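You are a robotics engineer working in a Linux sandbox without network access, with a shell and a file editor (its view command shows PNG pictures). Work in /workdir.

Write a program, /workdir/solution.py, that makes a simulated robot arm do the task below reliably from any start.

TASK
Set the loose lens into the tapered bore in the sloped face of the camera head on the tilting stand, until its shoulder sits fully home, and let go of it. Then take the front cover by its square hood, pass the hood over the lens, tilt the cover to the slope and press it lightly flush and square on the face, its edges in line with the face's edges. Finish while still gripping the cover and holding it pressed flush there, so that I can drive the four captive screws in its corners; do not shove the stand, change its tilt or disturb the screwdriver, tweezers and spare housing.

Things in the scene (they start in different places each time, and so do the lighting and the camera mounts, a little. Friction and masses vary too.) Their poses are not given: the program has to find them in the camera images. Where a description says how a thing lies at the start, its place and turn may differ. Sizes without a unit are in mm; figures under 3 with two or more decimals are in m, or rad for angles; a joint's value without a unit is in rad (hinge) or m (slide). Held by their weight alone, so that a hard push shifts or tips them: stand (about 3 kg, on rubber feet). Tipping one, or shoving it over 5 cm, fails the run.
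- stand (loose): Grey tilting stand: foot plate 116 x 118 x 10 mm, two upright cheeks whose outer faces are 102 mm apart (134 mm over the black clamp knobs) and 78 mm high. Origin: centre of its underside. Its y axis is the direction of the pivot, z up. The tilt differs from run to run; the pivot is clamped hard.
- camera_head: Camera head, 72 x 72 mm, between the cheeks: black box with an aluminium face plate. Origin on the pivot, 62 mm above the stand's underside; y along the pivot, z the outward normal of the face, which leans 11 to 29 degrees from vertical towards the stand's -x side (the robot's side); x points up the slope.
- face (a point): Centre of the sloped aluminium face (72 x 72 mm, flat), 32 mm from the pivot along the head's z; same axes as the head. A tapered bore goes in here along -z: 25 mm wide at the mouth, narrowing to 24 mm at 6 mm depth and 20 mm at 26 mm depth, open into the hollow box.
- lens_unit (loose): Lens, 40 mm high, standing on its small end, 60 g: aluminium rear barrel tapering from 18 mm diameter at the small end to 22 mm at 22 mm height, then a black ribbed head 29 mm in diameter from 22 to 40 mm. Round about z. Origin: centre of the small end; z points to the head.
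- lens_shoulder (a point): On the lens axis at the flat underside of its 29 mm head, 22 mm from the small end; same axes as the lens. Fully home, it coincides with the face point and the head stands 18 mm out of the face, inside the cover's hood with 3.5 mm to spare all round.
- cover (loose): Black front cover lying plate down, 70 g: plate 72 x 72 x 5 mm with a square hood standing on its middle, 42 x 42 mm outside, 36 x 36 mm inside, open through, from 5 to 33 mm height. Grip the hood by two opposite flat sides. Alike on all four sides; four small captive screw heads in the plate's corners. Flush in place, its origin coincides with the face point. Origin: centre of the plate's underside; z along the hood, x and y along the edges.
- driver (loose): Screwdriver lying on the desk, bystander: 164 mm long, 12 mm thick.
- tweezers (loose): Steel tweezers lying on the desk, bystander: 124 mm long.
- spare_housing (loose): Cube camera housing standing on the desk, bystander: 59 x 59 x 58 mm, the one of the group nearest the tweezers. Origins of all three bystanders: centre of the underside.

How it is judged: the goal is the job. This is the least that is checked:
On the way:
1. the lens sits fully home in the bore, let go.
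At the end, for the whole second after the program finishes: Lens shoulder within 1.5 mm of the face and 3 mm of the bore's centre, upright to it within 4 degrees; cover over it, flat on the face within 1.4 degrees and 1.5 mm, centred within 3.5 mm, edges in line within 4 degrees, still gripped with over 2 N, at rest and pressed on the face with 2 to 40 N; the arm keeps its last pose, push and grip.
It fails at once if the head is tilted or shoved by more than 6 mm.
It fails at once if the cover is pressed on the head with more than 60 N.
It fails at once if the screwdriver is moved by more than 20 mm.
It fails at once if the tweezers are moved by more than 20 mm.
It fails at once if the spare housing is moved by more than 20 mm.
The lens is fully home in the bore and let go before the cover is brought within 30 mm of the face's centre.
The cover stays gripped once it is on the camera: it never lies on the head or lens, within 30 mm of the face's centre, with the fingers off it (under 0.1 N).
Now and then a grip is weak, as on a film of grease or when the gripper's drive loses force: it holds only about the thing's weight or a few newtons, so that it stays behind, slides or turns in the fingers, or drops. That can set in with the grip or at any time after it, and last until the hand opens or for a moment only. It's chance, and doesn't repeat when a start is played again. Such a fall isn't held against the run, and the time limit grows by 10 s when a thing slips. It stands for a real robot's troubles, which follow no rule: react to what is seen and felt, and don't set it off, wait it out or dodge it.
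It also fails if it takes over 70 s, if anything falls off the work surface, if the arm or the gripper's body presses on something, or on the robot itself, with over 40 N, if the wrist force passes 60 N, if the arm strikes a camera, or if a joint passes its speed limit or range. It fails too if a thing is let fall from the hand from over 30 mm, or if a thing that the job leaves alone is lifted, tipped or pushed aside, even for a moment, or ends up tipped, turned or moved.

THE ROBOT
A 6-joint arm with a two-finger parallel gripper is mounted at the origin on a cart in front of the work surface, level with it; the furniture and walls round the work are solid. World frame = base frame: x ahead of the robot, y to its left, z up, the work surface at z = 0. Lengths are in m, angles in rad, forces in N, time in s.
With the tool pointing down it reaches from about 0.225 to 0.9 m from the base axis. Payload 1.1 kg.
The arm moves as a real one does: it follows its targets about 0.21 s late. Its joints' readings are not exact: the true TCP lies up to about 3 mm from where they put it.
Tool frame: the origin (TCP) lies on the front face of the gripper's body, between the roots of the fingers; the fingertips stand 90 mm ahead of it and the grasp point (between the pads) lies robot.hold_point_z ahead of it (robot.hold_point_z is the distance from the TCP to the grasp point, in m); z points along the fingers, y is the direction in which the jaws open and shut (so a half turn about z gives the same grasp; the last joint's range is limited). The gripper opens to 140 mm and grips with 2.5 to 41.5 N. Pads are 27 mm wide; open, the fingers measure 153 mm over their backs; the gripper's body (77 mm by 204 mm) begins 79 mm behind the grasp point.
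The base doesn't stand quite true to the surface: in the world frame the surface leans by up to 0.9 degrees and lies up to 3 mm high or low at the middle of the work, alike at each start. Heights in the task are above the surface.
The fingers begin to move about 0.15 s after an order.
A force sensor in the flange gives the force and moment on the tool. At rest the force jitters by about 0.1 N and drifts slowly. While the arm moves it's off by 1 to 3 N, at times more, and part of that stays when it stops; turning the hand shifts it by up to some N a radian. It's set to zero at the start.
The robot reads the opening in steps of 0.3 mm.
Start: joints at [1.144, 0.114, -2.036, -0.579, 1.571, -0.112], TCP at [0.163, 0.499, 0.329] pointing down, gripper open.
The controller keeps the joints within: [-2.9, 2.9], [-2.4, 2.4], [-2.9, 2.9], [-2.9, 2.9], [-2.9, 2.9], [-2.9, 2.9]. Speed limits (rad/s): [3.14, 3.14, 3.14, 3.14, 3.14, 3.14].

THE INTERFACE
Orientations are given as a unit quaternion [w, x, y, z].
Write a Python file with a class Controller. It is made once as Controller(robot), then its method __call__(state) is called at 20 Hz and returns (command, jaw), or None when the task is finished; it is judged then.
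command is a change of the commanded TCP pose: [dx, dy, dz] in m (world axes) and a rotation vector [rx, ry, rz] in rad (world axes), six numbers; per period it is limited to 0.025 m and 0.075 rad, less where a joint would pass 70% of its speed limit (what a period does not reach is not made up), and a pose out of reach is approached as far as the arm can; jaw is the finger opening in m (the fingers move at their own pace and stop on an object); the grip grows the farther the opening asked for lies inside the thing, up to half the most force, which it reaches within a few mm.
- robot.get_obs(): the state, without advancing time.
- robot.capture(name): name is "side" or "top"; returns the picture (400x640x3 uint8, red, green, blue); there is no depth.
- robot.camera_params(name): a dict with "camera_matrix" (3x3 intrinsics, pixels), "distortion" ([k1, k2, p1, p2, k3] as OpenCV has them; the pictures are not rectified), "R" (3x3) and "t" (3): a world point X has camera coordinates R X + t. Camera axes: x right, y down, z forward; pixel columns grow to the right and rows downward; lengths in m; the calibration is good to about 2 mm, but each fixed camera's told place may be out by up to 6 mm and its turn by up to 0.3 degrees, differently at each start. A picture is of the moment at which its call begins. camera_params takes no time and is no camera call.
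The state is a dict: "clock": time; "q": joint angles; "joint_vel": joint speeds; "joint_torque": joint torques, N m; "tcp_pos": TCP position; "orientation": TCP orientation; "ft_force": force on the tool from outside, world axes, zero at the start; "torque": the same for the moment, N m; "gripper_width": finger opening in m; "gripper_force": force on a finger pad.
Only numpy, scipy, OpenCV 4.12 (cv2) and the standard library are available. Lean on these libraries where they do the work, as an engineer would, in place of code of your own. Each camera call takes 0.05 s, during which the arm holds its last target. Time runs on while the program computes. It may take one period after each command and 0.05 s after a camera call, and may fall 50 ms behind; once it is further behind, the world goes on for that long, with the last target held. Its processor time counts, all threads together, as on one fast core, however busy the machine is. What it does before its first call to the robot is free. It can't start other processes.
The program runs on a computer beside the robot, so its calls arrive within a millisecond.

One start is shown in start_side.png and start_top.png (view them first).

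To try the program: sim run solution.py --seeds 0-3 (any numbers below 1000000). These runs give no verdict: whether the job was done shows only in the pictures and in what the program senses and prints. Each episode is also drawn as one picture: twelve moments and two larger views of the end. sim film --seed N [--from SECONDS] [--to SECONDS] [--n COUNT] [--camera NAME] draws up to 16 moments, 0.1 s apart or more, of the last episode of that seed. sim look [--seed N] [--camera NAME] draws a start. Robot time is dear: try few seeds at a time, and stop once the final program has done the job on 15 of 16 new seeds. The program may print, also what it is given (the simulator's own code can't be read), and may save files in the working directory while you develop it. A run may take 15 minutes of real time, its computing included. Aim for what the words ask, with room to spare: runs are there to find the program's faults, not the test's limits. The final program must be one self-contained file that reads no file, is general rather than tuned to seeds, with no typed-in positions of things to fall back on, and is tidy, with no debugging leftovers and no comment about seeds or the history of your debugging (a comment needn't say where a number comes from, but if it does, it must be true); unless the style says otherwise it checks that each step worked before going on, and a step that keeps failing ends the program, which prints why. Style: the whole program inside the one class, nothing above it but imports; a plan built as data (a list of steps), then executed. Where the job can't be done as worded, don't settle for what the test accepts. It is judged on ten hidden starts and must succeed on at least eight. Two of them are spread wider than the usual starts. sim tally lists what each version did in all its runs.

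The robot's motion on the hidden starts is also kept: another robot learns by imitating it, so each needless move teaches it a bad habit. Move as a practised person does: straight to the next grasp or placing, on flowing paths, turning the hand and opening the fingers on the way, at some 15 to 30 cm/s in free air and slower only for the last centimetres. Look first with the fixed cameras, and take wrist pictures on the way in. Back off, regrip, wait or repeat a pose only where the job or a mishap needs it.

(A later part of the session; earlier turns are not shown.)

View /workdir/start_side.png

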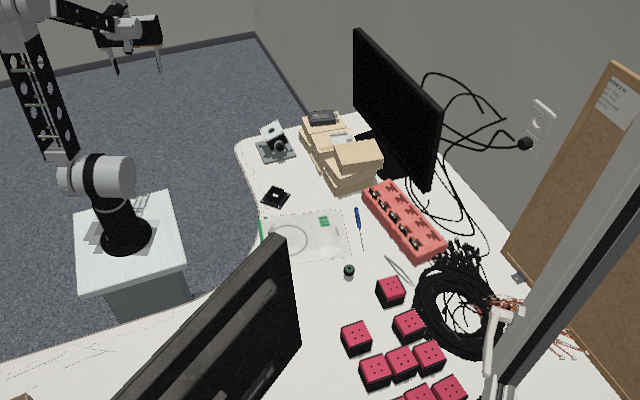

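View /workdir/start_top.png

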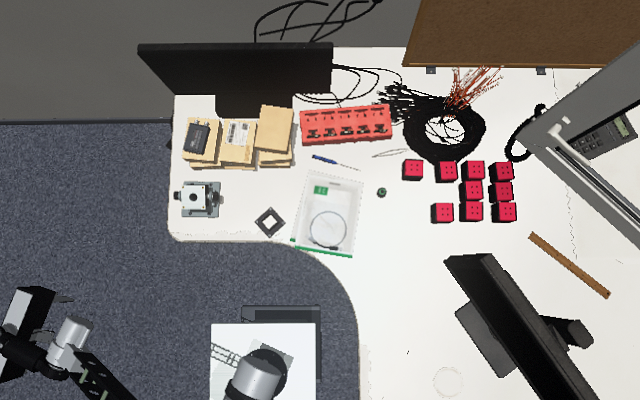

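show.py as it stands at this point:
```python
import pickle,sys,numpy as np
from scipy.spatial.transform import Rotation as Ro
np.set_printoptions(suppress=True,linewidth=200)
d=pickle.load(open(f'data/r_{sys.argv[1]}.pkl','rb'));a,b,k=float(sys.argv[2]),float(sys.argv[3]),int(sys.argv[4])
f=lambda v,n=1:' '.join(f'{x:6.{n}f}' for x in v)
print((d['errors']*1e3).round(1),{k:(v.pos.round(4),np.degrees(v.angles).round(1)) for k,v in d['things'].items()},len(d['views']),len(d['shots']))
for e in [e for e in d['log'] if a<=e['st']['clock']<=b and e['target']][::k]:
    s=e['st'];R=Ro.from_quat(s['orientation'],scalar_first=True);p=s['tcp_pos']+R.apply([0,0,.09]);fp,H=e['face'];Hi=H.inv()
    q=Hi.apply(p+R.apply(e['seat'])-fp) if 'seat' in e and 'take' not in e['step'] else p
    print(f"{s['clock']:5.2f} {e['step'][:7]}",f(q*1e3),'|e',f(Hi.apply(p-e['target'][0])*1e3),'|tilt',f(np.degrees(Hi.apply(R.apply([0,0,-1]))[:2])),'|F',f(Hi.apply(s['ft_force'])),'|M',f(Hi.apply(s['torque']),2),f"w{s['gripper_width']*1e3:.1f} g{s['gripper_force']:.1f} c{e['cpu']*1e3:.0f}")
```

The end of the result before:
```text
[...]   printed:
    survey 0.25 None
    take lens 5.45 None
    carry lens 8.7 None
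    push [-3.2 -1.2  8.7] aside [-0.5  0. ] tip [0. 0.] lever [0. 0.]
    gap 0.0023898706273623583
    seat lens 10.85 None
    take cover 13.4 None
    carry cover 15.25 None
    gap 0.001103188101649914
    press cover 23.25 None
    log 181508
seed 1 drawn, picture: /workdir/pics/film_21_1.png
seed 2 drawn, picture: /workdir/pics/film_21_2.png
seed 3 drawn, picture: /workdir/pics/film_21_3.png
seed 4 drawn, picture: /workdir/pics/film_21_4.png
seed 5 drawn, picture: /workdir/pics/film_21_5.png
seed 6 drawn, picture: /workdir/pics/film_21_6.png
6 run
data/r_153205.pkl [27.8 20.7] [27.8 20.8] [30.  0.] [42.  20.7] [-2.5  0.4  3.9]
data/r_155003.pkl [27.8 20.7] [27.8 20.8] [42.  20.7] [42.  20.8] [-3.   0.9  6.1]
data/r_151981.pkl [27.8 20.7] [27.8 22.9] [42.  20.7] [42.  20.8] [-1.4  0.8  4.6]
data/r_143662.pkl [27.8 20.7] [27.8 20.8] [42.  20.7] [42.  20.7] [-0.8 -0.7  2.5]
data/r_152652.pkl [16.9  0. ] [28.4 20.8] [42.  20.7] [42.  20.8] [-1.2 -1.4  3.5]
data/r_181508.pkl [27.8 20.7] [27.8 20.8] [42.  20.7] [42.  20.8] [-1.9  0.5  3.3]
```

```bash
cd /workdir; python3 show.py 155003 16.6 21 3; python3 show.py 181508 16.4 20 3; python3 show.py 151981 16 20 3
```

```bash
cd /workdir; python3 show.py 153205 11 12.6 1;python3 show.py 153205 12.6 17 6; python3 show.py 152652 4.3 6.6 1; python3 show.py 151981 6.3 8.4 2
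```

View /workdir/pics/film_21_3.png

View /workdir/pics/film_21_5.png

```text
[-3.2 -3.7  0.4 -1.6 -0.4  0.1 -0.3 -0.8 -0.3  3.3  4.2  1.4 -1.6  0.7 -3.   0.9  6.1] {'stand': (array([0.5046, 0.1448, 0.0911]), array([21.4, 16.6])), 'lens': (array([ 0.4559, -0.4679, -0.0053]), array([], dtype=float64)), 'cover': (array([ 0.5047, -0.0049, -0.0022]), array([79.6]))} 30 32
16.60 press c   -0.4    0.1   10.1 |e   -0.4    0.1    4.8 |tilt    0.1    0.0 |F   -6.0    1.2    0.0 |M  -0.00   0.25  -0.01 w42.0 g20.7 c0
16.75 press c   -0.5    0.1    6.8 |e   -0.5    0.1    4.0 |tilt    0.1    0.0 |F   -6.2    1.3    0.7 |M  -0.02   0.27  -0.00 w42.0 g20.7 c0
16.90 press c   -0.5    0.1    4.1 |e   -0.5    0.1    3.0 |tilt    0.1    0.0 |F   -5.7    0.8   -0.2 |M  -0.01   0.28  -0.01 w42.0 g20.7 c0
17.05 press c   -0.5    0.1    1.9 |e   -0.5    0.1    2.2 |tilt    0.1    0.0 |F   -5.8    0.9    0.3 |M  -0.02   0.25  -0.00 w42.0 g20.7 c0
17.20 press c    0.3   -0.1    0.9 |e    0.3   -0.1    1.3 |tilt   -0.1    0.0 |F   -6.9    1.3    5.4 |M   0.08   0.31   0.01 w42.0 g20.7 c0
17.35 press c    1.3   -0.2    0.8 |e    1.2   -0.2    1.3 |tilt   -0.3    0.1 |F   -7.9    1.3    9.5 |M   0.27   0.55   0.01 w42.0 g20.7 c0
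17.50 press c    1.8   -0.2    0.8 |e    1.8   -0.1    1.4 |tilt   -0.4    0.1 |F   -7.8    0.6   10.5 |M   0.08   0.76  -0.00 w42.0 g20.7 c1
17.65 press c    2.2   -0.1    0.8 |e    2.1   -0.0    1.4 |tilt   -0.5    0.0 |F   -8.6    0.3   11.9 |M  -0.18   0.98  -0.01 w42.0 g20.7 c0
17.80 press c    2.2   -0.1    0.8 |e    2.2   -0.1    1.4 |tilt   -0.5   -0.1 |F   -8.7    1.2   11.8 |M  -0.29   1.02  -0.04 w42.0 g20.7 c1
17.95 press c    2.3   -0.1    0.8 |e    2.2   -0.1    1.3 |tilt   -0.5   -0.1 |F   -8.3    1.4   15.5 |M  -0.30   0.97   0.01 w42.0 g20.7 c0
18.10 press c    2.2   -0.1    0.8 |e    2.2   -0.2    1.2 |tilt   -0.4   -0.1 |F   -7.9    2.5   14.9 |M   0.13   0.80   0.02 w42.0 g20.7 c0
18.25 press c    2.2   -0.1    0.8 |e    2.2   -0.1    1.1 |tilt   -0.3    0.1 |F   -7.9    1.0   13.9 |M   0.31   0.60   0.03 w42.0 g20.8 c0
18.40 press c    2.2   -0.1    0.8 |e    2.2   -0.0    1.1 |tilt   -0.2    0.1 |F   -7.7    0.8   12.7 |M   0.35   0.48   0.04 w42.0 g20.8 c0
18.55 press c    2.2   -0.1    0.8 |e    2.2    0.0    1.1 |tilt   -0.2    0.1 |F   -7.8    0.1   12.1 |M   0.09   0.42   0.04 w42.0 g20.8 c0
18.70 press c    2.2   -0.1    0.8 |e    2.3    0.0    1.1 |tilt   -0.2   -0.0 |F   -8.4    0.2   11.7 |M  -0.20   0.66  -0.02 w42.0 g20.7 c0
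18.85 press c    2.3   -0.1    0.9 |e    2.4   -0.0    1.3 |tilt   -0.3   -0.2 |F   -6.9    0.4    8.0 |M  -0.35   0.52  -0.05 w42.0 g20.7 c0
19.00 press c    2.3   -0.1    0.9 |e    2.4   -0.1    1.4 |tilt   -0.4   -0.2 |F   -7.6    0.4    9.3 |M  -0.33   0.71  -0.05 w42.0 g20.7 c1
19.15 press c    2.4   -0.1    0.8 |e    2.4   -0.2    1.5 |tilt   -0.5   -0.2 |F   -8.0    1.6   10.6 |M  -0.05   0.80  -0.07 w42.0 g20.7 c0
19.30 press c    2.4   -0.2    0.8 |e    2.4   -0.2    1.6 |tilt   -0.5   -0.0 |F   -5.8    1.3    9.2 |M   0.07   0.34  -0.02 w42.0 g20.7 c0
19.45 press c    2.4   -0.2    0.8 |e    2.4   -0.1    1.7 |tilt   -0.4    0.1 |F   -6.7    0.1   11.5 |M   0.27   0.51   0.01 w42.0 g20.8 c0
19.60 press c    2.4   -0.2    0.7 |e    2.5   -0.1    1.4 |tilt   -0.3    0.1 |F   -8.6    0.8   16.9 |M   0.38   0.84   0.02 w42.0 g20.8 c1
19.75 press c    2.4   -0.1    0.7 |e    2.5   -0.0    1.3 |tilt   -0.3    0.0 |F   -8.9   -0.6   15.2 |M  -0.12   0.70  -0.04 w42.0 g20.7 c0
19.90 press c    2.4   -0.2    0.8 |e    2.5   -0.1    1.2 |tilt   -0.2   -0.1 |F   -7.9    0.3   12.6 |M  -0.39   0.47  -0.05 w42.0 g20.7 c0
20.05 press c    2.4   -0.2    0.8 |e    2.6   -0.1    1.2 |tilt   -0.2   -0.2 |F   -8.8    0.7   13.5 |M  -0.39   0.69  -0.05 w42.0 g20.7 c0
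20.20 press c    2.4   -0.1    0.8 |e    2.7   -0.2    1.3 |tilt   -0.3   -0.2 |F   -7.4    0.5    8.9 |M  -0.34   0.51  -0.04 w42.0 g20.7 c0
20.35 press c    2.4   -0.2    0.8 |e    2.7   -0.2    1.5 |tilt   -0.4   -0.2 |F   -6.7    1.7    7.8 |M   0.02   0.46  -0.02 w42.0 g20.7 c0
20.50 press c    2.5   -0.2    0.8 |e    2.7   -0.2    1.6 |tilt   -0.5   -0.0 |F   -7.1    1.5    9.7 |M   0.21   0.65   0.01 w42.0 g20.7 c1
20.65 press c    2.5   -0.2    0.8 |e    2.7   -0.2    1.6 |tilt   -0.5    0.1 |F   -7.6    0.7   11.4 |M   0.35   0.76   0.03 w42.0 g20.8 c0
20.80 press c    2.5   -0.2    0.8 |e    2.7   -0.1    1.6 |tilt   -0.5    0.1 |F   -6.9    0.1   13.2 |M   0.30   0.61   0.03 w42.0 g20.8 c0
20.95 press c    2.5   -0.2    0.7 |e    2.7   -0.0    1.4 |tilt   -0.4   -0.0 |F   -8.2   -0.7   15.4 |M  -0.16   0.76  -0.05 w42.0 g20.7 c0
[-0.9  0.  -2.2  2.1 -2.2 -2.4  0.8  1.   1.3  1.7  2.1 -4.3 -1.1  0.3 -1.9  0.5  3.3] {'stand': (array([0.4921, 0.1818, 0.0897]), array([ 5.5, 26.2])), 'lens': (array([ 0.4164, -0.4414, -0.0031]), array([], dtype=float64)), 'cover': (array([ 0.4694, -0.0275, -0.0016]), array([25.5]))} 28 30
16.40 press c   -0.8    0.6    5.9 |e   -0.8    0.5    3.7 |tilt    0.1   -0.1 |F   -0.9    0.3    0.9 |M  -0.01   0.38   0.00 w42.0 g20.7 c0
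16.55 press c   -0.7    0.3    3.3 |e   -0.7    0.3    2.7 |tilt    0.1   -0.1 |F   -0.8    0.6    0.8 |M  -0.01   0.38   0.00 w42.0 g20.7 c0
16.70 press c   -0.2    0.3    2.1 |e   -0.2    0.3    0.8 |tilt   -0.1   -0.1 |F   -4.3   -0.0   11.3 |M  -0.21   0.68  -0.01 w42.0 g20.8 c0
16.85 press c    0.1    0.4    2.1 |e    0.3    0.4    0.7 |tilt   -0.2   -0.1 |F   -3.9    0.2   11.6 |M  -0.18   0.66  -0.03 w42.0 g20.8 c0
17.00 press c    0.7    0.5    2.0 |e    0.9    0.4    0.8 |tilt   -0.4   -0.1 |F   -3.7    0.5    9.1 |M  -0.10   0.60  -0.02 w42.0 g20.8 c0
17.15 press c    1.2    0.3    1.9 |e    1.5    0.3    0.8 |tilt   -0.7   -0.1 |F   -3.4    1.9    8.6 |M   0.10   0.55   0.02 w42.0 g20.8 c0
17.30 press c    1.3    0.2    1.7 |e    1.6    0.1    0.8 |tilt   -1.0   -0.0 |F   -3.6    2.3    8.8 |M   0.19   0.53   0.03 w42.0 g20.8 c0
17.45 press c    1.4    0.2    1.5 |e    1.6    0.1    0.8 |tilt   -1.3    0.1 |F   -3.3    1.9    8.3 |M   0.23   0.49   0.03 w42.0 g20.8 c1
17.60 press c    1.4    0.2    1.4 |e    1.7    0.1    0.9 |tilt   -1.6    0.3 |F   -3.5    1.3    8.3 |M   0.26   0.50   0.05 w42.0 g20.8 c0
17.75 press c    1.4    0.2    1.2 |e    1.7    0.2    0.9 |tilt   -1.9    0.4 |F   -3.0    0.9    8.1 |M   0.26   0.49   0.07 w42.0 g20.7 c0
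17.90 press c    1.4    0.2    1.1 |e    1.7    0.2    0.9 |tilt   -2.2    0.4 |F   -2.6    0.5   11.7 |M   0.25   0.90   0.06 w42.0 g20.7 c0
18.05 press c    1.5    0.2    1.2 |e    1.6    0.2    1.0 |tilt   -2.5    0.3 |F   -2.6    0.0   13.9 |M  -0.04   1.04   0.03 w42.0 g20.7 c0
18.20 press c    1.5    0.3    1.2 |e    1.6    0.3    1.0 |tilt   -2.5    0.2 |F   -3.0   -0.8   15.2 |M  -0.30   1.08  -0.01 w42.0 g20.7 c0
18.35 press c    1.4    0.3    1.2 |e    1.5    0.3    0.8 |tilt   -2.4    0.1 |F    0.1   -0.4   13.0 |M  -0.22   0.42  -0.01 w42.0 g20.7 c0
18.50 press c    1.4    0.3    1.1 |e    1.5    0.2    0.8 |tilt   -2.2    0.1 |F   -0.1   -0.3   11.5 |M  -0.18   0.34  -0.01 w42.0 g20.7 c0
18.65 press c    1.4    0.3    1.1 |e    1.6    0.3    0.9 |tilt   -2.0    0.1 |F   -1.2   -0.1    9.9 |M  -0.17   0.03  -0.03 w42.0 g20.8 c0
18.80 press c    1.4    0.3    1.1 |e    1.6    0.2    1.1 |tilt   -1.9    0.1 |F   -1.4    0.1   10.2 |M  -0.16   0.05  -0.03 w42.0 g20.8 c0
18.95 press c    1.5    0.3    1.1 |e    1.7    0.3    1.1 |tilt   -2.0    0.1 |F   -3.7   -0.3   11.1 |M  -0.27   0.53  -0.03 w42.0 g20.8 c0
19.10 press c    1.4    0.3    1.1 |e    1.7    0.2    1.1 |tilt   -2.2    0.1 |F   -2.9    0.1   14.6 |M  -0.20   1.08   0.02 w42.0 g20.7 c0
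19.25 press c    1.5    0.2    1.2 |e    1.6    0.2    1.0 |tilt   -2.5    0.0 |F   -2.8    1.1   16.6 |M  -0.09   1.18   0.06 w42.0 g20.7 c0
19.40 press c    1.5    0.2    1.2 |e    1.6    0.2    0.9 |tilt   -2.5    0.0 |F   -2.1    1.8   16.4 |M   0.11   1.05   0.04 w42.0 g20.7 c0
19.55 press c    1.4    0.2    1.1 |e    1.5    0.1    0.7 |tilt   -2.3    0.1 |F   -0.2    2.0   12.8 |M   0.23   0.53   0.02 w42.0 g20.7 c0
19.70 press c    1.4    0.2    1.1 |e    1.6    0.1    0.8 |tilt   -2.0    0.2 |F   -1.5    1.7   11.3 |M   0.27   0.13   0.03 w42.0 g20.8 c0
19.85 press c    1.4    0.2    1.2 |e    1.7    0.1    0.9 |tilt   -1.8    0.2 |F   -1.7    1.5   11.6 |M   0.28   0.14   0.06 w42.0 g20.8 c0
20.00 press c    1.4    0.2    1.2 |e    1.7    0.1    1.0 |tilt   -1.9    0.3 |F   -2.0    1.7   10.2 |M   0.26   0.30   0.05 w42.0 g20.8 c0
[-3.2  0.1  5.5 -0.5  1.2  0.9 -0.5  0.  -2.3  1.6  1.7  2.3 -3.5  2.2 -1.4  0.8  4.6] {'stand': (array([0.5082, 0.1398, 0.0919]), array([-3.5, 19.9])), 'lens': (array([ 0.5166, -0.0657, -0.0012]), array([], dtype=float64)), 'cover': (array([ 0.4191, -0.3751, -0.0028]), array([30.3]))} 27 29
16.02 press c   -0.5    0.5    5.8 |e   -0.5    0.5    3.6 |tilt    0.0   -0.1 |F   -1.1    4.7   -1.7 |M   0.15   0.30  -0.05 w42.0 g20.7 c0
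16.17 press c   -0.4    0.3    3.2 |e   -0.4    0.3    2.7 |tilt    0.0   -0.1 |F   -1.5    5.2   -1.1 |M   0.15   0.31  -0.04 w42.0 g20.7 c0
16.32 press c    0.0    0.4    1.7 |e    0.0    0.4    1.0 |tilt   -0.1   -0.1 |F   -2.9    3.8    4.1 |M   0.17   0.46  -0.01 w42.0 g20.8 c0
16.47 press c    0.9    0.7    1.4 |e    1.0    0.7    0.8 |tilt   -0.3   -0.2 |F   -3.7    3.7    8.9 |M   0.14   0.54  -0.02 w42.0 g20.8 c0
16.62 press c    1.8    0.9    1.4 |e    1.9    1.0    1.0 |tilt   -0.5   -0.4 |F   -2.6    4.5    4.3 |M   0.20   0.45  -0.02 w42.0 g20.8 c0
16.77 press c    1.8    0.9    1.1 |e    1.9    0.9    1.0 |tilt   -0.8   -0.6 |F   -1.2    5.5    5.1 |M   0.23   0.22  -0.03 w42.0 g20.7 c0
16.92 press c    1.8    0.9    1.0 |e    1.9    0.9    1.0 |tilt   -1.1   -0.8 |F   -2.0    5.6    6.1 |M   0.12   0.23  -0.02 w42.0 g20.7 c1
17.07 press c    1.8    0.9    0.8 |e    1.9    0.8    1.0 |tilt   -1.4   -0.9 |F   -2.6    6.3    7.2 |M   0.11   0.30  -0.04 w42.0 g20.7 c0
17.22 press c    2.0    0.6    0.7 |e    2.1    0.5    1.0 |tilt   -1.6   -0.8 |F   -2.8    7.1    8.5 |M   0.31   0.48  -0.03 w42.0 g20.7 c0
17.37 press c    2.0    0.7    0.6 |e    2.1    0.5    1.0 |tilt   -2.0   -0.6 |F   -2.5    6.3   10.2 |M   0.45   0.81   0.00 w42.0 g20.8 c1
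17.52 press c    2.1    0.7    0.6 |e    2.1    0.6    1.0 |tilt   -2.1   -0.5 |F   -2.2    5.8   11.1 |M   0.53   0.87   0.00 w42.0 g20.8 c0
17.67 press c    2.1    0.7    0.6 |e    2.1    0.7    0.9 |tilt   -2.2   -0.4 |F   -2.2    5.8   11.1 |M   0.54   0.90   0.02 w42.0 g20.8 c0
17.82 press c    2.0    0.7    0.6 |e    2.0    0.7    0.9 |tilt   -2.1   -0.5 |F    0.1    4.4   10.9 |M   0.24   0.34  -0.02 w42.0 g20.8 c0
17.97 press c    2.0    0.7    0.6 |e    2.0    0.7    0.8 |tilt   -1.9   -0.6 |F   -0.6    5.2   10.6 |M   0.11   0.18  -0.05 w42.0 g20.7 c0
18.12 press c    2.0    0.6    0.6 |e    2.0    0.6    0.9 |tilt   -1.7   -0.7 |F   -0.6    5.7    9.6 |M  -0.02   0.05  -0.06 w42.0 g20.7 c0
18.27 press c    2.0    0.6    0.6 |e    2.0    0.6    0.9 |tilt   -1.7   -0.7 |F   -1.1    5.3   10.2 |M  -0.02   0.06  -0.07 w42.0 g20.7 c0
18.42 press c    2.0    0.6    0.6 |e    2.1    0.5    1.0 |tilt   -1.7   -0.7 |F   -0.8    7.0    8.3 |M   0.47  -0.01   0.01 w42.0 g20.7 c0
18.57 press c    2.0    0.7    0.6 |e    2.1    0.6    1.1 |tilt   -1.8   -0.5 |F   -2.7    5.4    9.2 |M   0.55   0.51   0.02 w42.0 g20.8 c0
18.72 press c    2.1    0.7    0.6 |e    2.2    0.6    1.1 |tilt   -2.0   -0.5 |F   -3.1    5.4   11.1 |M   0.50   0.83   0.05 w42.0 g20.8 c0
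18.87 press c    2.1    0.7    0.6 |e    2.1    0.7    1.0 |tilt   -2.1   -0.5 |F   -2.1    4.3   11.4 |M   0.17   0.81   0.03 w42.0 g20.8 c0
19.02 press c    2.1    0.7    0.6 |e    2.1    0.6    1.0 |tilt   -2.1   -0.6 |F   -2.5    4.2   12.2 |M  -0.14   0.85  -0.04 w42.0 g20.7 c0
19.17 press c    2.1    0.6    0.6 |e    2.1    0.6    0.8 |tilt   -2.1   -0.7 |F   -2.5    4.8   13.9 |M  -0.26   0.78  -0.05 w42.0 g20.7 c0
19.32 press c    2.0    0.6    0.6 |e    2.1    0.5    0.8 |tilt   -2.0   -0.7 |F   -0.6    5.5   10.6 |M  -0.09   0.25  -0.06 w42.0 g20.7 c0
19.47 press c    2.0    0.6    0.6 |e    2.1    0.5    0.8 |tilt   -1.9   -0.7 |F   -1.6    6.7   10.8 |M   0.30   0.24  -0.01 w42.0 g20.7 c1
19.62 press c    2.0    0.7    0.6 |e    2.1    0.5    0.8 |tilt   -1.8   -0.6 |F   -1.3    6.6   10.2 |M   0.58   0.20   0.04 w42.0 g20.8 c0
19.77 press c    2.0    0.7    0.6 |e    2.1    0.6    0.9 |tilt   -1.9   -0.5 |F   -1.1    6.8    9.0 |M   0.72   0.12   0.01 w42.0 g20.8 c0
19.92 press c    2.1    0.7    0.6 |e    2.2    0.6    1.0 |tilt   -1.9   -0.5 |F   -2.7    6.0    9.2 |M   0.58   0.59   0.03 w42.0 g20.8 c0
```

```text
[-1.1  1.5  0.6  3.2 -2.9 -2.7  1.1 -1.4  3.4  0.8 -0.1 -0.4 -0.  -0.3 -2.5  0.4  3.9] {'stand': (array([0.5256, 0.115 , 0.0915]), array([10.9, 12.6])), 'lens': (array([ 0.4318,  0.0046, -0.0021]), array([], dtype=float64)), 'cover': (array([ 0.4051, -0.3844, -0.0037]), array([46.4]))} 23 27
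11.02 take co  405.0 -383.9    7.5 |e    0.1    0.3    0.2 |tilt   12.5   -0.0 |F    0.2   -0.8   -0.1 |M  -0.03  -0.00   0.00 w52.4 g0.0 c0
11.07 take co  404.9 -383.9    7.3 |e    0.0    0.3    0.1 |tilt   12.5   -0.0 |F    0.5   -1.7   -1.1 |M  -0.29  -0.15   0.08 w42.3 g1.0 c0
11.12 carry c -228.4 -467.6  -44.5 |e   -0.3   -0.0   -1.5 |tilt   12.5   -0.0 |F    0.6   -0.4    1.1 |M   0.12   0.06  -0.04 w42.0 g20.7 c1
11.17 carry c -228.4 -467.7  -44.5 |e   -0.7   -0.1   -3.0 |tilt   12.5   -0.0 |F    0.5   -0.2    1.8 |M   0.16   0.09  -0.05 w42.0 g20.7 c0
11.22 carry c -228.4 -467.7  -44.5 |e   -1.5   -0.2   -6.6 |tilt   12.5   -0.0 |F    0.2   -0.2    1.3 |M   0.15   0.08  -0.04 w42.0 g20.7 c0
11.27 carry c -228.4 -467.7  -44.5 |e   -2.8   -0.4  -11.7 |tilt   12.5   -0.0 |F    0.2   -1.0   -0.4 |M  -0.04  -0.02   0.01 w42.0 g15.6 c0
11.32 carry c -228.5 -467.4  -44.3 |e   -4.5   -0.7  -18.0 |tilt   12.5   -0.1 |F   -0.6   -1.1   -1.2 |M  -0.06  -0.02   0.00 w42.0 g3.1 c1
11.37 carry c -228.4 -467.1  -43.1 |e   -8.0   -2.2  -29.1 |tilt   12.6   -0.1 |F    0.3   -0.6   -0.7 |M  -0.04  -0.02   0.02 w42.0 g2.1 c0
11.42 carry c -227.8 -466.9  -40.6 |e  -12.4   -5.7  -41.6 |tilt   12.6   -0.2 |F   -0.0   -1.1   -1.5 |M  -0.06  -0.00   0.00 w42.0 g2.0 c21
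11.52 carry c -225.5 -466.8  -30.4 |e  -14.4   -9.7  -42.6 |tilt   12.6   -0.2 |F   -0.1   -0.5   -1.4 |M  -0.00   0.04  -0.01 w42.0 g2.0 c0
11.57 carry c -223.6 -466.8  -23.6 |e  -17.3  -15.1  -46.7 |tilt   12.5   -0.0 |F   -0.8   -0.3   -0.9 |M  -0.07   0.00   0.03 w42.0 g2.0 c0
11.62 carry c -221.4 -465.7  -16.1 |e  -20.1  -20.5  -49.2 |tilt   12.5   -0.0 |F    0.2   -1.4   -1.4 |M  -0.05   0.01   0.01 w36.6 g0.0 c0
11.67 carry c -218.6 -463.6   -7.3 |e  -22.6  -26.0  -49.5 |tilt   12.5   -0.0 |F   -0.1   -1.6   -1.8 |M  -0.07   0.02  -0.00 w32.2 g0.0 c0
11.72 carry c -214.9 -460.7    2.6 |e  -27.2  -36.2  -51.5 |tilt   12.5   -0.0 |F   -0.5   -0.4   -1.2 |M  -0.05   0.02   0.00 w30.8 g0.0 c0
11.77 carry c -210.5 -456.8   12.8 |e  -31.3  -46.8  -50.9 |tilt   12.4    0.0 |F   -0.8   -1.9   -0.7 |M  -0.05   0.02   0.01 w30.3 g0.0 c14
11.87 carry c -200.1 -444.8   33.1 |e  -26.7  -45.3  -35.9 |tilt   12.0    0.0 |F    1.6   -0.7   -1.5 |M   0.00  -0.00   0.00 w30.0 g0.0 c0
11.92 carry c -194.9 -438.3   42.0 |e  -27.2  -49.6  -31.5 |tilt   11.8    0.1 |F    1.1   -1.6    0.2 |M  -0.07   0.01   0.02 w30.0 g0.0 c0
11.97 carry c -189.7 -430.4   49.6 |e  -27.6  -52.8  -27.6 |tilt   11.6    0.0 |F   -0.2   -1.3   -1.1 |M  -0.07   0.02   0.01 w30.0 g0.0 c0
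12.02 carry c -184.2 -421.4   56.5 |e  -30.6  -60.8  -25.1 |tilt   11.4   -0.1 |F    0.2   -1.9   -0.8 |M  -0.05   0.02   0.01 w30.0 g0.0 c0
12.07 carry c -178.5 -411.6   62.8 |e  -33.1  -68.5  -21.9 |tilt   11.1   -0.1 |F   -0.4   -2.0   -0.9 |M  -0.04   0.04   0.01 w30.0 g0.0 c22
12.17 carry c -166.5 -389.9   73.1 |e  -26.7  -58.5  -13.0 |tilt   10.5   -0.2 |F    0.5   -0.8    0.2 |M   0.02  -0.01  -0.02 w30.0 g0.0 c0
12.22 carry c -161.2 -379.6   77.0 |e  -26.7  -60.1  -10.1 |tilt   10.2   -0.3 |F   -0.9   -2.0    0.8 |M  -0.06   0.06  -0.01 w30.0 g0.0 c0
12.27 carry c -155.7 -368.9   80.1 |e  -26.6  -61.2   -7.6 |tilt    9.8   -0.4 |F   -0.1   -1.0    0.5 |M  -0.05   0.04  -0.01 w30.0 g0.0 c1
12.32 carry c -150.2 -357.5   82.6 |e  -28.9  -67.7   -5.5 |tilt    9.4   -0.4 |F   -0.4   -1.0   -0.3 |M  -0.05   0.03   0.00 w30.0 g0.0 c1
12.37 carry c -144.8 -345.7   84.5 |e  -31.2  -73.8   -3.2 |tilt    9.1   -0.5 |F   -0.2   -1.5   -0.5 |M  -0.05   0.03   0.01 w30.0 g0.0 c24
12.47 carry c -133.6 -320.9   87.0 |e  -25.3  -61.1   -0.1 |tilt    8.2   -0.7 |F   -0.3   -0.9   -0.7 |M   0.01   0.04  -0.01 w30.0 g0.0 c1
12.52 carry c -128.7 -309.7   87.8 |e  -25.4  -61.8    1.5 |tilt    7.8   -0.7 |F   -0.0   -2.5    0.2 |M  -0.06   0.07  -0.00 w30.0 g0.0 c1
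12.57 carry c -123.5 -298.3   88.2 |e  -25.2  -62.5    3.0 |tilt    7.4   -0.8 |F    0.7   -2.2   -0.2 |M  -0.05   0.07  -0.00 w30.0 g0.0 c1
[-1.1  1.5  0.6  3.2 -2.9 -2.7  1.1 -1.4  3.4  0.8 -0.1 -0.4 -0.  -0.3 -2.5  0.4  3.9] {'stand': (array([0.5256, 0.115 , 0.0915]), array([10.9, 12.6])), 'lens': (array([ 0.4318,  0.0046, -0.0021]), array([], dtype=float64)), 'cover': (array([ 0.4051, -0.3844, -0.0037]), array([46.4]))} 23 27
12.62 carry c -118.2 -286.5   88.2 |e  -27.4  -68.6    4.8 |tilt    6.9   -0.8 |F    0.7   -1.8   -0.5 |M  -0.06   0.07  -0.01 w30.0 g0.0 c0
12.97 carry c  -82.5 -202.9   82.2 |e  -29.0  -74.5    9.9 |tilt    3.8   -0.7 |F    1.4   -2.0   -0.8 |M  -0.05   0.11   0.01 w30.0 g0.0 c19
13.32 carry c  -47.2 -119.3   71.7 |e  -28.0  -73.1   16.0 |tilt    1.1   -0.2 |F   -1.0   -3.3    1.4 |M  -0.05   0.14  -0.02 w30.0 g0.0 c26
13.67 carry c  -16.3  -41.1   53.8 |e  -14.4  -36.7   17.4 |tilt    0.1   -0.1 |F   -0.3   -2.1   -0.0 |M  -0.02   0.15  -0.02 w30.0 g0.0 c22
14.02 press c   -2.0   -5.0   34.4 |e   -2.0   -5.0    8.5 |tilt   -0.0   -0.1 |F   -0.0   -1.4    0.4 |M  -0.02   0.14  -0.02 w30.0 g0.0 c0
14.32 press c   -0.4   -0.4   24.6 |e   -0.4   -0.4    5.3 |tilt   -0.0   -0.0 |F   -0.1   -2.1    0.1 |M  -0.03   0.17  -0.00 w30.0 g0.0 c0
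14.62 press c   -0.2    0.1   17.8 |e   -0.2    0.1    5.1 |tilt   -0.0   -0.1 |F   -0.2   -2.0   -0.1 |M  -0.04   0.15  -0.01 w30.0 g0.0 c0
14.92 press c   -0.3    0.2   11.1 |e   -0.3    0.2    4.9 |tilt   -0.0   -0.1 |F   -0.6   -2.3   -0.2 |M  -0.04   0.16  -0.01 w30.0 g0.0 c0
15.22 press c   -0.1    0.5    6.8 |e   -0.0    0.5    1.6 |tilt   -0.0   -0.1 |F    0.2   -2.3    0.4 |M  -0.05   0.14  -0.00 w30.0 g0.0 c0
15.52 press c    0.1    0.8    4.0 |e    0.2    0.8    2.9 |tilt   -0.1   -0.2 |F    0.4   -2.0   -0.3 |M  -0.05   0.16  -0.02 w30.0 g0.0 c0
15.82 press c   -0.2    0.4    0.1 |e   -0.2    0.4    1.6 |tilt   -0.1   -0.2 |F    0.2   -1.8    0.3 |M  -0.01   0.13  -0.01 w30.0 g0.1 c0
16.12 press c   -0.5    0.3   -2.5 |e   -0.4    0.3    1.4 |tilt   -0.1   -0.2 |F   -0.4   -1.8    0.2 |M  -0.01   0.16  -0.00 w30.0 g0.1 c0
16.42 press c   -0.8    0.3   -5.0 |e   -0.7    0.3    1.1 |tilt   -0.0   -0.2 |F   -1.5   -1.8    3.8 |M   0.07   0.34   0.01 w30.0 g1.6 c0
16.72 press c   -0.5    0.3   -5.2 |e    0.9    0.3    0.5 |tilt   -0.3   -0.2 |F   -9.5   -2.0   16.5 |M   0.16   2.03   0.05 w30.0 g8.2 c1
[-1.8 -0.7  4.4  1.5 -1.8  0.9 -0.9  1.9 -2.   0.8  0.3 -0.4 -4.2  2.4 -1.2 -1.4  3.5] {'stand': (array([0.4655, 0.1623, 0.0933]), array([ 2.7, 11.3])), 'lens': (array([ 0.5712, -0.0737, -0.0012]), array([], dtype=float64)), 'cover': (array([ 0.5771, -0.3945, -0.0023]), array([14.6]))} 29 31
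 4.33 take le  571.4  -73.4   26.7 |e    0.9    0.2    1.7 |tilt   11.0   -0.0 |F    2.9   -0.9   -0.3 |M  -0.08  -0.19  -0.05 w48.3 g0.0 c0
 4.38 take le  571.4  -73.4   26.5 |e    0.9    0.2    1.5 |tilt   11.0   -0.0 |F    3.1   -1.2   -0.0 |M  -0.09  -0.20  -0.04 w39.6 g0.0 c0
 4.43 take le  571.4  -73.4   26.4 |e    0.9    0.2    1.4 |tilt   11.0   -0.0 |F    3.4   -1.2   -0.2 |M  -0.08  -0.19  -0.05 w29.5 g0.0 c0
 4.48 carry l   79.1 -240.7  -88.7 |e   -0.3   -0.0   -1.4 |tilt   11.0   -0.0 |F    3.1   -0.8    0.6 |M  -0.05  -0.12  -0.07 w27.8 g20.7 c2
 4.53 carry l   79.1 -240.7  -88.7 |e   -0.5   -0.0   -3.0 |tilt   11.0   -0.0 |F    2.9   -0.8    1.4 |M  -0.02  -0.11  -0.05 w27.8 g20.8 c0
 4.58 carry l   79.1 -240.7  -88.7 |e   -1.2   -0.1   -6.7 |tilt   11.0   -0.0 |F    3.1   -1.0    0.9 |M  -0.04  -0.10  -0.06 w27.8 g20.8 c0
 4.63 carry l   79.1 -240.7  -88.7 |e   -2.2   -0.3  -11.8 |tilt   11.0   -0.0 |F    3.5   -0.9    0.1 |M  -0.03  -0.17  -0.05 w27.8 g20.8 c0
 4.68 carry l   78.9 -240.6  -88.4 |e   -3.5   -0.5  -18.2 |tilt   11.1   -0.0 |F    3.3   -0.9   -0.9 |M  -0.09  -0.21  -0.04 w28.4 g3.9 c0
 4.73 carry l   78.6 -240.5  -87.3 |e   -5.7   -1.6  -29.8 |tilt   11.2   -0.0 |F    3.3   -0.2   -1.1 |M  -0.10  -0.23  -0.05 w28.4 g2.6 c0
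 4.78 carry l   78.8 -240.3  -84.8 |e   -7.5   -4.1  -43.3 |tilt   11.2   -0.1 |F    2.7   -1.5   -1.4 |M  -0.12  -0.26  -0.06 w28.4 g2.4 c17
 4.88 carry l   80.5 -240.0  -74.6 |e   -6.8   -6.9  -45.4 |tilt   11.2   -0.1 |F    1.4   -0.8   -1.1 |M  -0.17  -0.14  -0.02 w26.8 g0.2 c0
 4.93 carry l   82.3 -239.7  -67.8 |e   -5.5  -10.7  -50.8 |tilt   11.1   -0.0 |F    2.5   -0.6   -1.1 |M  -0.09  -0.21  -0.03 w20.5 g0.0 c1
 4.98 carry l   83.5 -238.8  -60.0 |e   -4.2  -15.1  -54.7 |tilt   11.1   -0.0 |F    2.5   -1.2   -1.4 |M  -0.12  -0.21  -0.02 w18.3 g0.0 c0
 5.03 carry l   84.9 -237.3  -50.6 |e   -2.1  -19.8  -56.0 |tilt   11.0   -0.0 |F    3.2   -0.2   -1.7 |M  -0.10  -0.21  -0.05 w17.5 g0.0 c0
 5.08 carry l   86.9 -235.2  -39.6 |e    2.2  -28.6  -59.0 |tilt   10.8    0.0 |F    3.4    0.3   -1.1 |M  -0.11  -0.21  -0.04 w17.2 g0.0 c0
 5.13 carry l   88.6 -232.1  -28.1 |e    7.6  -38.7  -59.1 |tilt   10.4    0.1 |F    4.4   -1.6   -0.3 |M  -0.13  -0.23  -0.04 w16.9 g0.0 c23
 5.23 carry l   89.3 -222.2   -4.9 |e   11.6  -38.9  -42.6 |tilt    9.6    0.1 |F    3.5   -1.1   -0.1 |M  -0.10  -0.17  -0.03 w16.9 g0.0 c0
 5.28 carry l   89.0 -216.6    5.3 |e   15.2  -44.3  -38.1 |tilt    9.2    0.1 |F    3.8   -1.9   -0.4 |M  -0.13  -0.21  -0.02 w16.9 g0.0 c0
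 5.33 carry l   87.8 -209.8   14.3 |e   18.2  -48.9  -33.5 |tilt    8.7    0.1 |F    3.6   -1.3   -1.4 |M  -0.12  -0.19  -0.03 w16.9 g0.0 c0
 5.38 carry l   85.7 -201.7   22.6 |e   23.2  -58.2  -29.7 |tilt    8.2    0.1 |F    3.4   -0.7   -1.4 |M  -0.13  -0.21  -0.05 w16.9 g0.0 c0
 5.43 carry l   82.7 -192.4   30.0 |e   27.6  -66.5  -25.0 |tilt    7.7    0.1 |F    2.9   -2.0   -1.0 |M  -0.14  -0.17  -0.03 w16.9 g0.0 c23
 5.53 carry l   75.5 -170.9   42.4 |e   25.7  -57.2  -13.7 |tilt    6.3    0.1 |F    3.0   -0.5   -1.2 |M  -0.05  -0.13  -0.04 w16.9 g0.0 c0
 5.58 carry l   71.5 -160.6   46.8 |e   27.0  -58.7  -10.0 |tilt    5.7    0.1 |F    3.9   -1.3   -1.1 |M  -0.14  -0.12  -0.02 w16.9 g0.0 c0
 5.63 carry l   67.5 -149.7   50.2 |e   28.1  -59.7   -7.1 |tilt    5.0    0.1 |F    2.1   -1.9   -0.0 |M  -0.14  -0.11  -0.02 w16.9 g0.0 c0
 5.68 carry l   62.9 -138.1   52.8 |e   31.3  -65.9   -4.8 |tilt    4.3    0.1 |F    2.9   -1.8    0.3 |M  -0.09  -0.10  -0.04 w16.9 g0.0 c0
 5.73 carry l   57.9 -126.3   54.6 |e   34.1  -71.9   -2.4 |tilt    3.6    0.1 |F    3.2   -0.3    0.4 |M  -0.08  -0.06  -0.02 w16.9 g0.0 c29
 5.83 carry l   47.1 -101.4   56.8 |e   28.2  -58.2    0.8 |tilt    2.4    0.1 |F    1.9   -0.8    1.4 |M  -0.03  -0.00  -0.02 w16.9 g0.0 c0
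 5.88 carry l   41.9  -90.2   57.3 |e   27.3  -56.8    2.8 |tilt    1.9    0.1 |F    2.0   -1.7    0.7 |M  -0.09  -0.04  -0.03 w16.9 g0.0 c0
 5.93 carry l   37.1  -78.9   57.6 |e   26.1  -53.7    4.9 |tilt    1.4    0.1 |F    1.7   -1.1    1.0 |M  -0.08  -0.05  -0.04 w16.9 g0.0 c0
 5.98 carry l   32.0  -67.2   57.5 |e   25.3  -51.8    8.1 |tilt    0.9    0.0 |F    1.7   -1.4    1.2 |M  -0.07  -0.01  -0.01 w16.9 g0.0 c0
 6.03 carry l   27.0  -56.0   56.9 |e   23.4  -47.6   11.5 |tilt    0.6    0.0 |F    2.3   -1.5   -0.6 |M  -0.07  -0.01  -0.02 w16.9 g0.0 c25
 6.13 carry l   18.2  -35.8   55.1 |e   16.0  -30.7   12.5 |tilt    0.1   -0.1 |F    1.8   -0.2    0.0 |M   0.01   0.05  -0.01 w16.9 g0.0 c0
 6.18 carry l   14.6  -28.0   53.6 |e   13.4  -25.2   13.9 |tilt    0.0   -0.1 |F    1.9   -1.9    0.1 |M  -0.06   0.06  -0.00 w16.9 g0.0 c0
 6.23 carry l   11.7  -21.3   51.8 |e   11.1  -20.0   15.0 |tilt   -0.1   -0.1 |F    1.3   -0.8   -0.0 |M  -0.08  -0.02  -0.03 w16.9 g0.0 c0
 6.28 carry l    9.2  -15.7   49.5 |e    9.0  -15.2   15.3 |tilt   -0.2   -0.1 |F    1.2   -0.6    0.4 |M  -0.07   0.03  -0.01 w16.9 g0.0 c0
 6.33 carry l    6.9  -11.1   46.6 |e    6.9  -11.0   14.7 |tilt   -0.2   -0.1 |F    1.5   -0.7    0.1 |M  -0.05   0.05  -0.02 w16.9 g0.0 c0
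 6.38 carry l    4.9   -7.6   43.4 |e    4.9   -7.6   13.2 |tilt   -0.1   -0.1 |F    1.8   -0.4   -0.3 |M  -0.04   0.02  -0.02 w16.9 g0.0 c0
 6.43 carry l    3.3   -5.1   40.2 |e    3.3   -5.1   10.2 |tilt   -0.0   -0.1 |F    1.8   -0.3   -0.3 |M  -0.03   0.05  -0.02 w16.9 g0.0 c0
 6.48 seat le    2.1   -3.3   37.2 |e    2.1   -3.3    8.3 |tilt    0.0   -0.0 |F    2.6   -1.4   -0.3 |M  -0.07  -0.03  -0.04 w16.9 g0.0 c0
 6.53 seat le    1.2   -2.1   34.6 |e    1.2   -2.1    6.8 |tilt    0.1   -0.0 |F    2.1   -0.8   -0.7 |M  -0.05   0.03  -0.03 w16.9 g0.0 c0
 6.58 seat le    0.6   -1.4   32.5 |e    0.6   -1.4    5.8 |tilt    0.1   -0.0 |F    1.9   -1.3    0.0 |M  -0.08   0.04  -0.02 w16.9 g0.0 c0
[-3.2  0.1  5.5 -0.5  1.2  0.9 -0.5  0.  -2.3  1.6  1.7  2.3 -3.5  2.2 -1.4  0.8  4.6] {'stand': (array([0.5082, 0.1398, 0.0919]), array([-3.5, 19.9])), 'lens': (array([ 0.5166, -0.0657, -0.0012]), array([], dtype=float64)), 'cover': (array([ 0.4191, -0.3751, -0.0028]), array([30.3]))} 27 29
 6.32 seat le   -0.1   -1.3   32.0 |e   -0.1   -1.3    6.4 |tilt    0.1    0.0 |F   -1.8    1.2   -1.1 |M   0.04   0.34  -0.01 w27.8 g20.8 c0
 6.42 seat le   -0.2   -0.6   29.0 |e   -0.2   -0.6    5.6 |tilt    0.1    0.0 |F   -1.3    1.2   -1.5 |M   0.05   0.33  -0.01 w27.8 g20.8 c0
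 6.52 seat le   -0.1   -0.3   26.6 |e   -0.1   -0.3    5.4 |tilt    0.0    0.0 |F   -1.5    2.0   -1.3 |M   0.05   0.34  -0.00 w27.8 g20.8 c0
 6.62 seat le   -0.1   -0.1   24.4 |e   -0.1   -0.1    5.4 |tilt    0.0    0.0 |F   -1.5    1.8   -1.2 |M   0.06   0.31  -0.01 w27.8 g20.8 c0
 6.72 seat le   -0.2    0.1   22.1 |e   -0.2    0.1    5.3 |tilt    0.0    0.0 |F   -1.5    1.6   -2.0 |M   0.06   0.30  -0.01 w27.8 g20.8 c0
 6.82 seat le   -0.3    0.3   19.8 |e   -0.3    0.3    5.2 |tilt    0.0    0.0 |F   -1.5    2.2   -2.0 |M   0.07   0.33  -0.02 w27.8 g20.8 c0
 6.92 seat le   -0.4    0.4   17.6 |e   -0.4    0.4    5.2 |tilt    0.0    0.0 |F   -1.3    1.7   -1.3 |M   0.06   0.32  -0.00 w27.8 g20.8 c0
 7.02 seat le   -0.4    0.6   15.4 |e   -0.4    0.6    5.2 |tilt    0.0   -0.0 |F   -1.3    1.8   -1.3 |M   0.06   0.32  -0.02 w27.8 g20.8 c0
 7.12 seat le   -0.5    0.9   13.2 |e   -0.5    0.9    5.2 |tilt    0.0   -0.0 |F   -1.5    1.6   -1.8 |M   0.06   0.32  -0.01 w27.8 g20.8 c0
 7.22 seat le   -0.5    0.8   11.0 |e   -0.5    0.8    5.1 |tilt    0.0   -0.0 |F   -1.3    1.5   -1.5 |M   0.06   0.31  -0.00 w27.8 g20.8 c0
 7.32 seat le   -0.5    0.7    8.8 |e   -0.5    0.7    4.6 |tilt    0.1   -0.0 |F   -1.0    1.8   -1.1 |M   0.07   0.32  -0.00 w27.8 g20.8 c0
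 7.42 seat le   -0.4    0.5    6.6 |e   -0.4    0.5    3.9 |tilt    0.1   -0.0 |F   -1.7    2.1   -1.7 |M   0.07   0.34  -0.01 w27.8 g20.8 c0
 7.52 seat le   -0.4    0.4    4.7 |e   -0.4    0.4    3.3 |tilt    0.1   -0.0 |F   -2.5    1.6   -1.5 |M   0.06   0.32  -0.04 w27.8 g20.8 c0
 7.62 seat le   -0.4    0.3    3.1 |e   -0.4    0.3    2.7 |tilt    0.1   -0.0 |F   -1.7    1.7   -1.6 |M   0.07   0.33  -0.02 w27.8 g20.8 c0
 7.72 seat le   -0.4    0.3    1.8 |e   -0.4    0.3    2.2 |tilt    0.1   -0.0 |F   -1.8    1.8   -1.5 |M   0.06   0.33  -0.01 w27.8 g20.8 c0
 7.82 seat le   -0.3    0.3    0.7 |e   -0.3    0.3    1.9 |tilt    0.0   -0.0 |F   -0.7    1.8   -1.9 |M   0.06   0.29  -0.01 w27.8 g20.8 c0
 7.92 seat le   -0.2    0.2   -0.2 |e   -0.2    0.2    1.8 |tilt    0.0   -0.0 |F   -1.4    2.2   -0.9 |M   0.02   0.32  -0.01 w27.8 g20.8 c0
 8.02 seat le   -0.1    0.4   -0.8 |e   -0.1    0.4    0.7 |tilt   -0.0   -0.0 |F   -1.8    2.2    1.1 |M   0.07   0.39  -0.02 w27.8 g20.8 c1
 8.12 seat le    0.2    0.5   -1.1 |e    0.2    0.5    0.4 |tilt   -0.1   -0.0 |F   -2.8    2.0    4.6 |M   0.01   0.50  -0.03 w27.8 g22.9 c0
 8.22 seat le    0.3    0.5   -1.1 |e    0.3    0.5    0.4 |tilt   -0.1   -0.1 |F   -3.1    2.4    5.3 |M   0.02   0.52   0.00 w27.8 g23.3 c0
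 8.32 seat le    0.3    0.5   -1.2 |e    0.3    0.5    0.4 |tilt   -0.1   -0.1 |F   -3.1    2.6    5.1 |M   0.01   0.52  -0.02 w27.8 g23.4 c1
```

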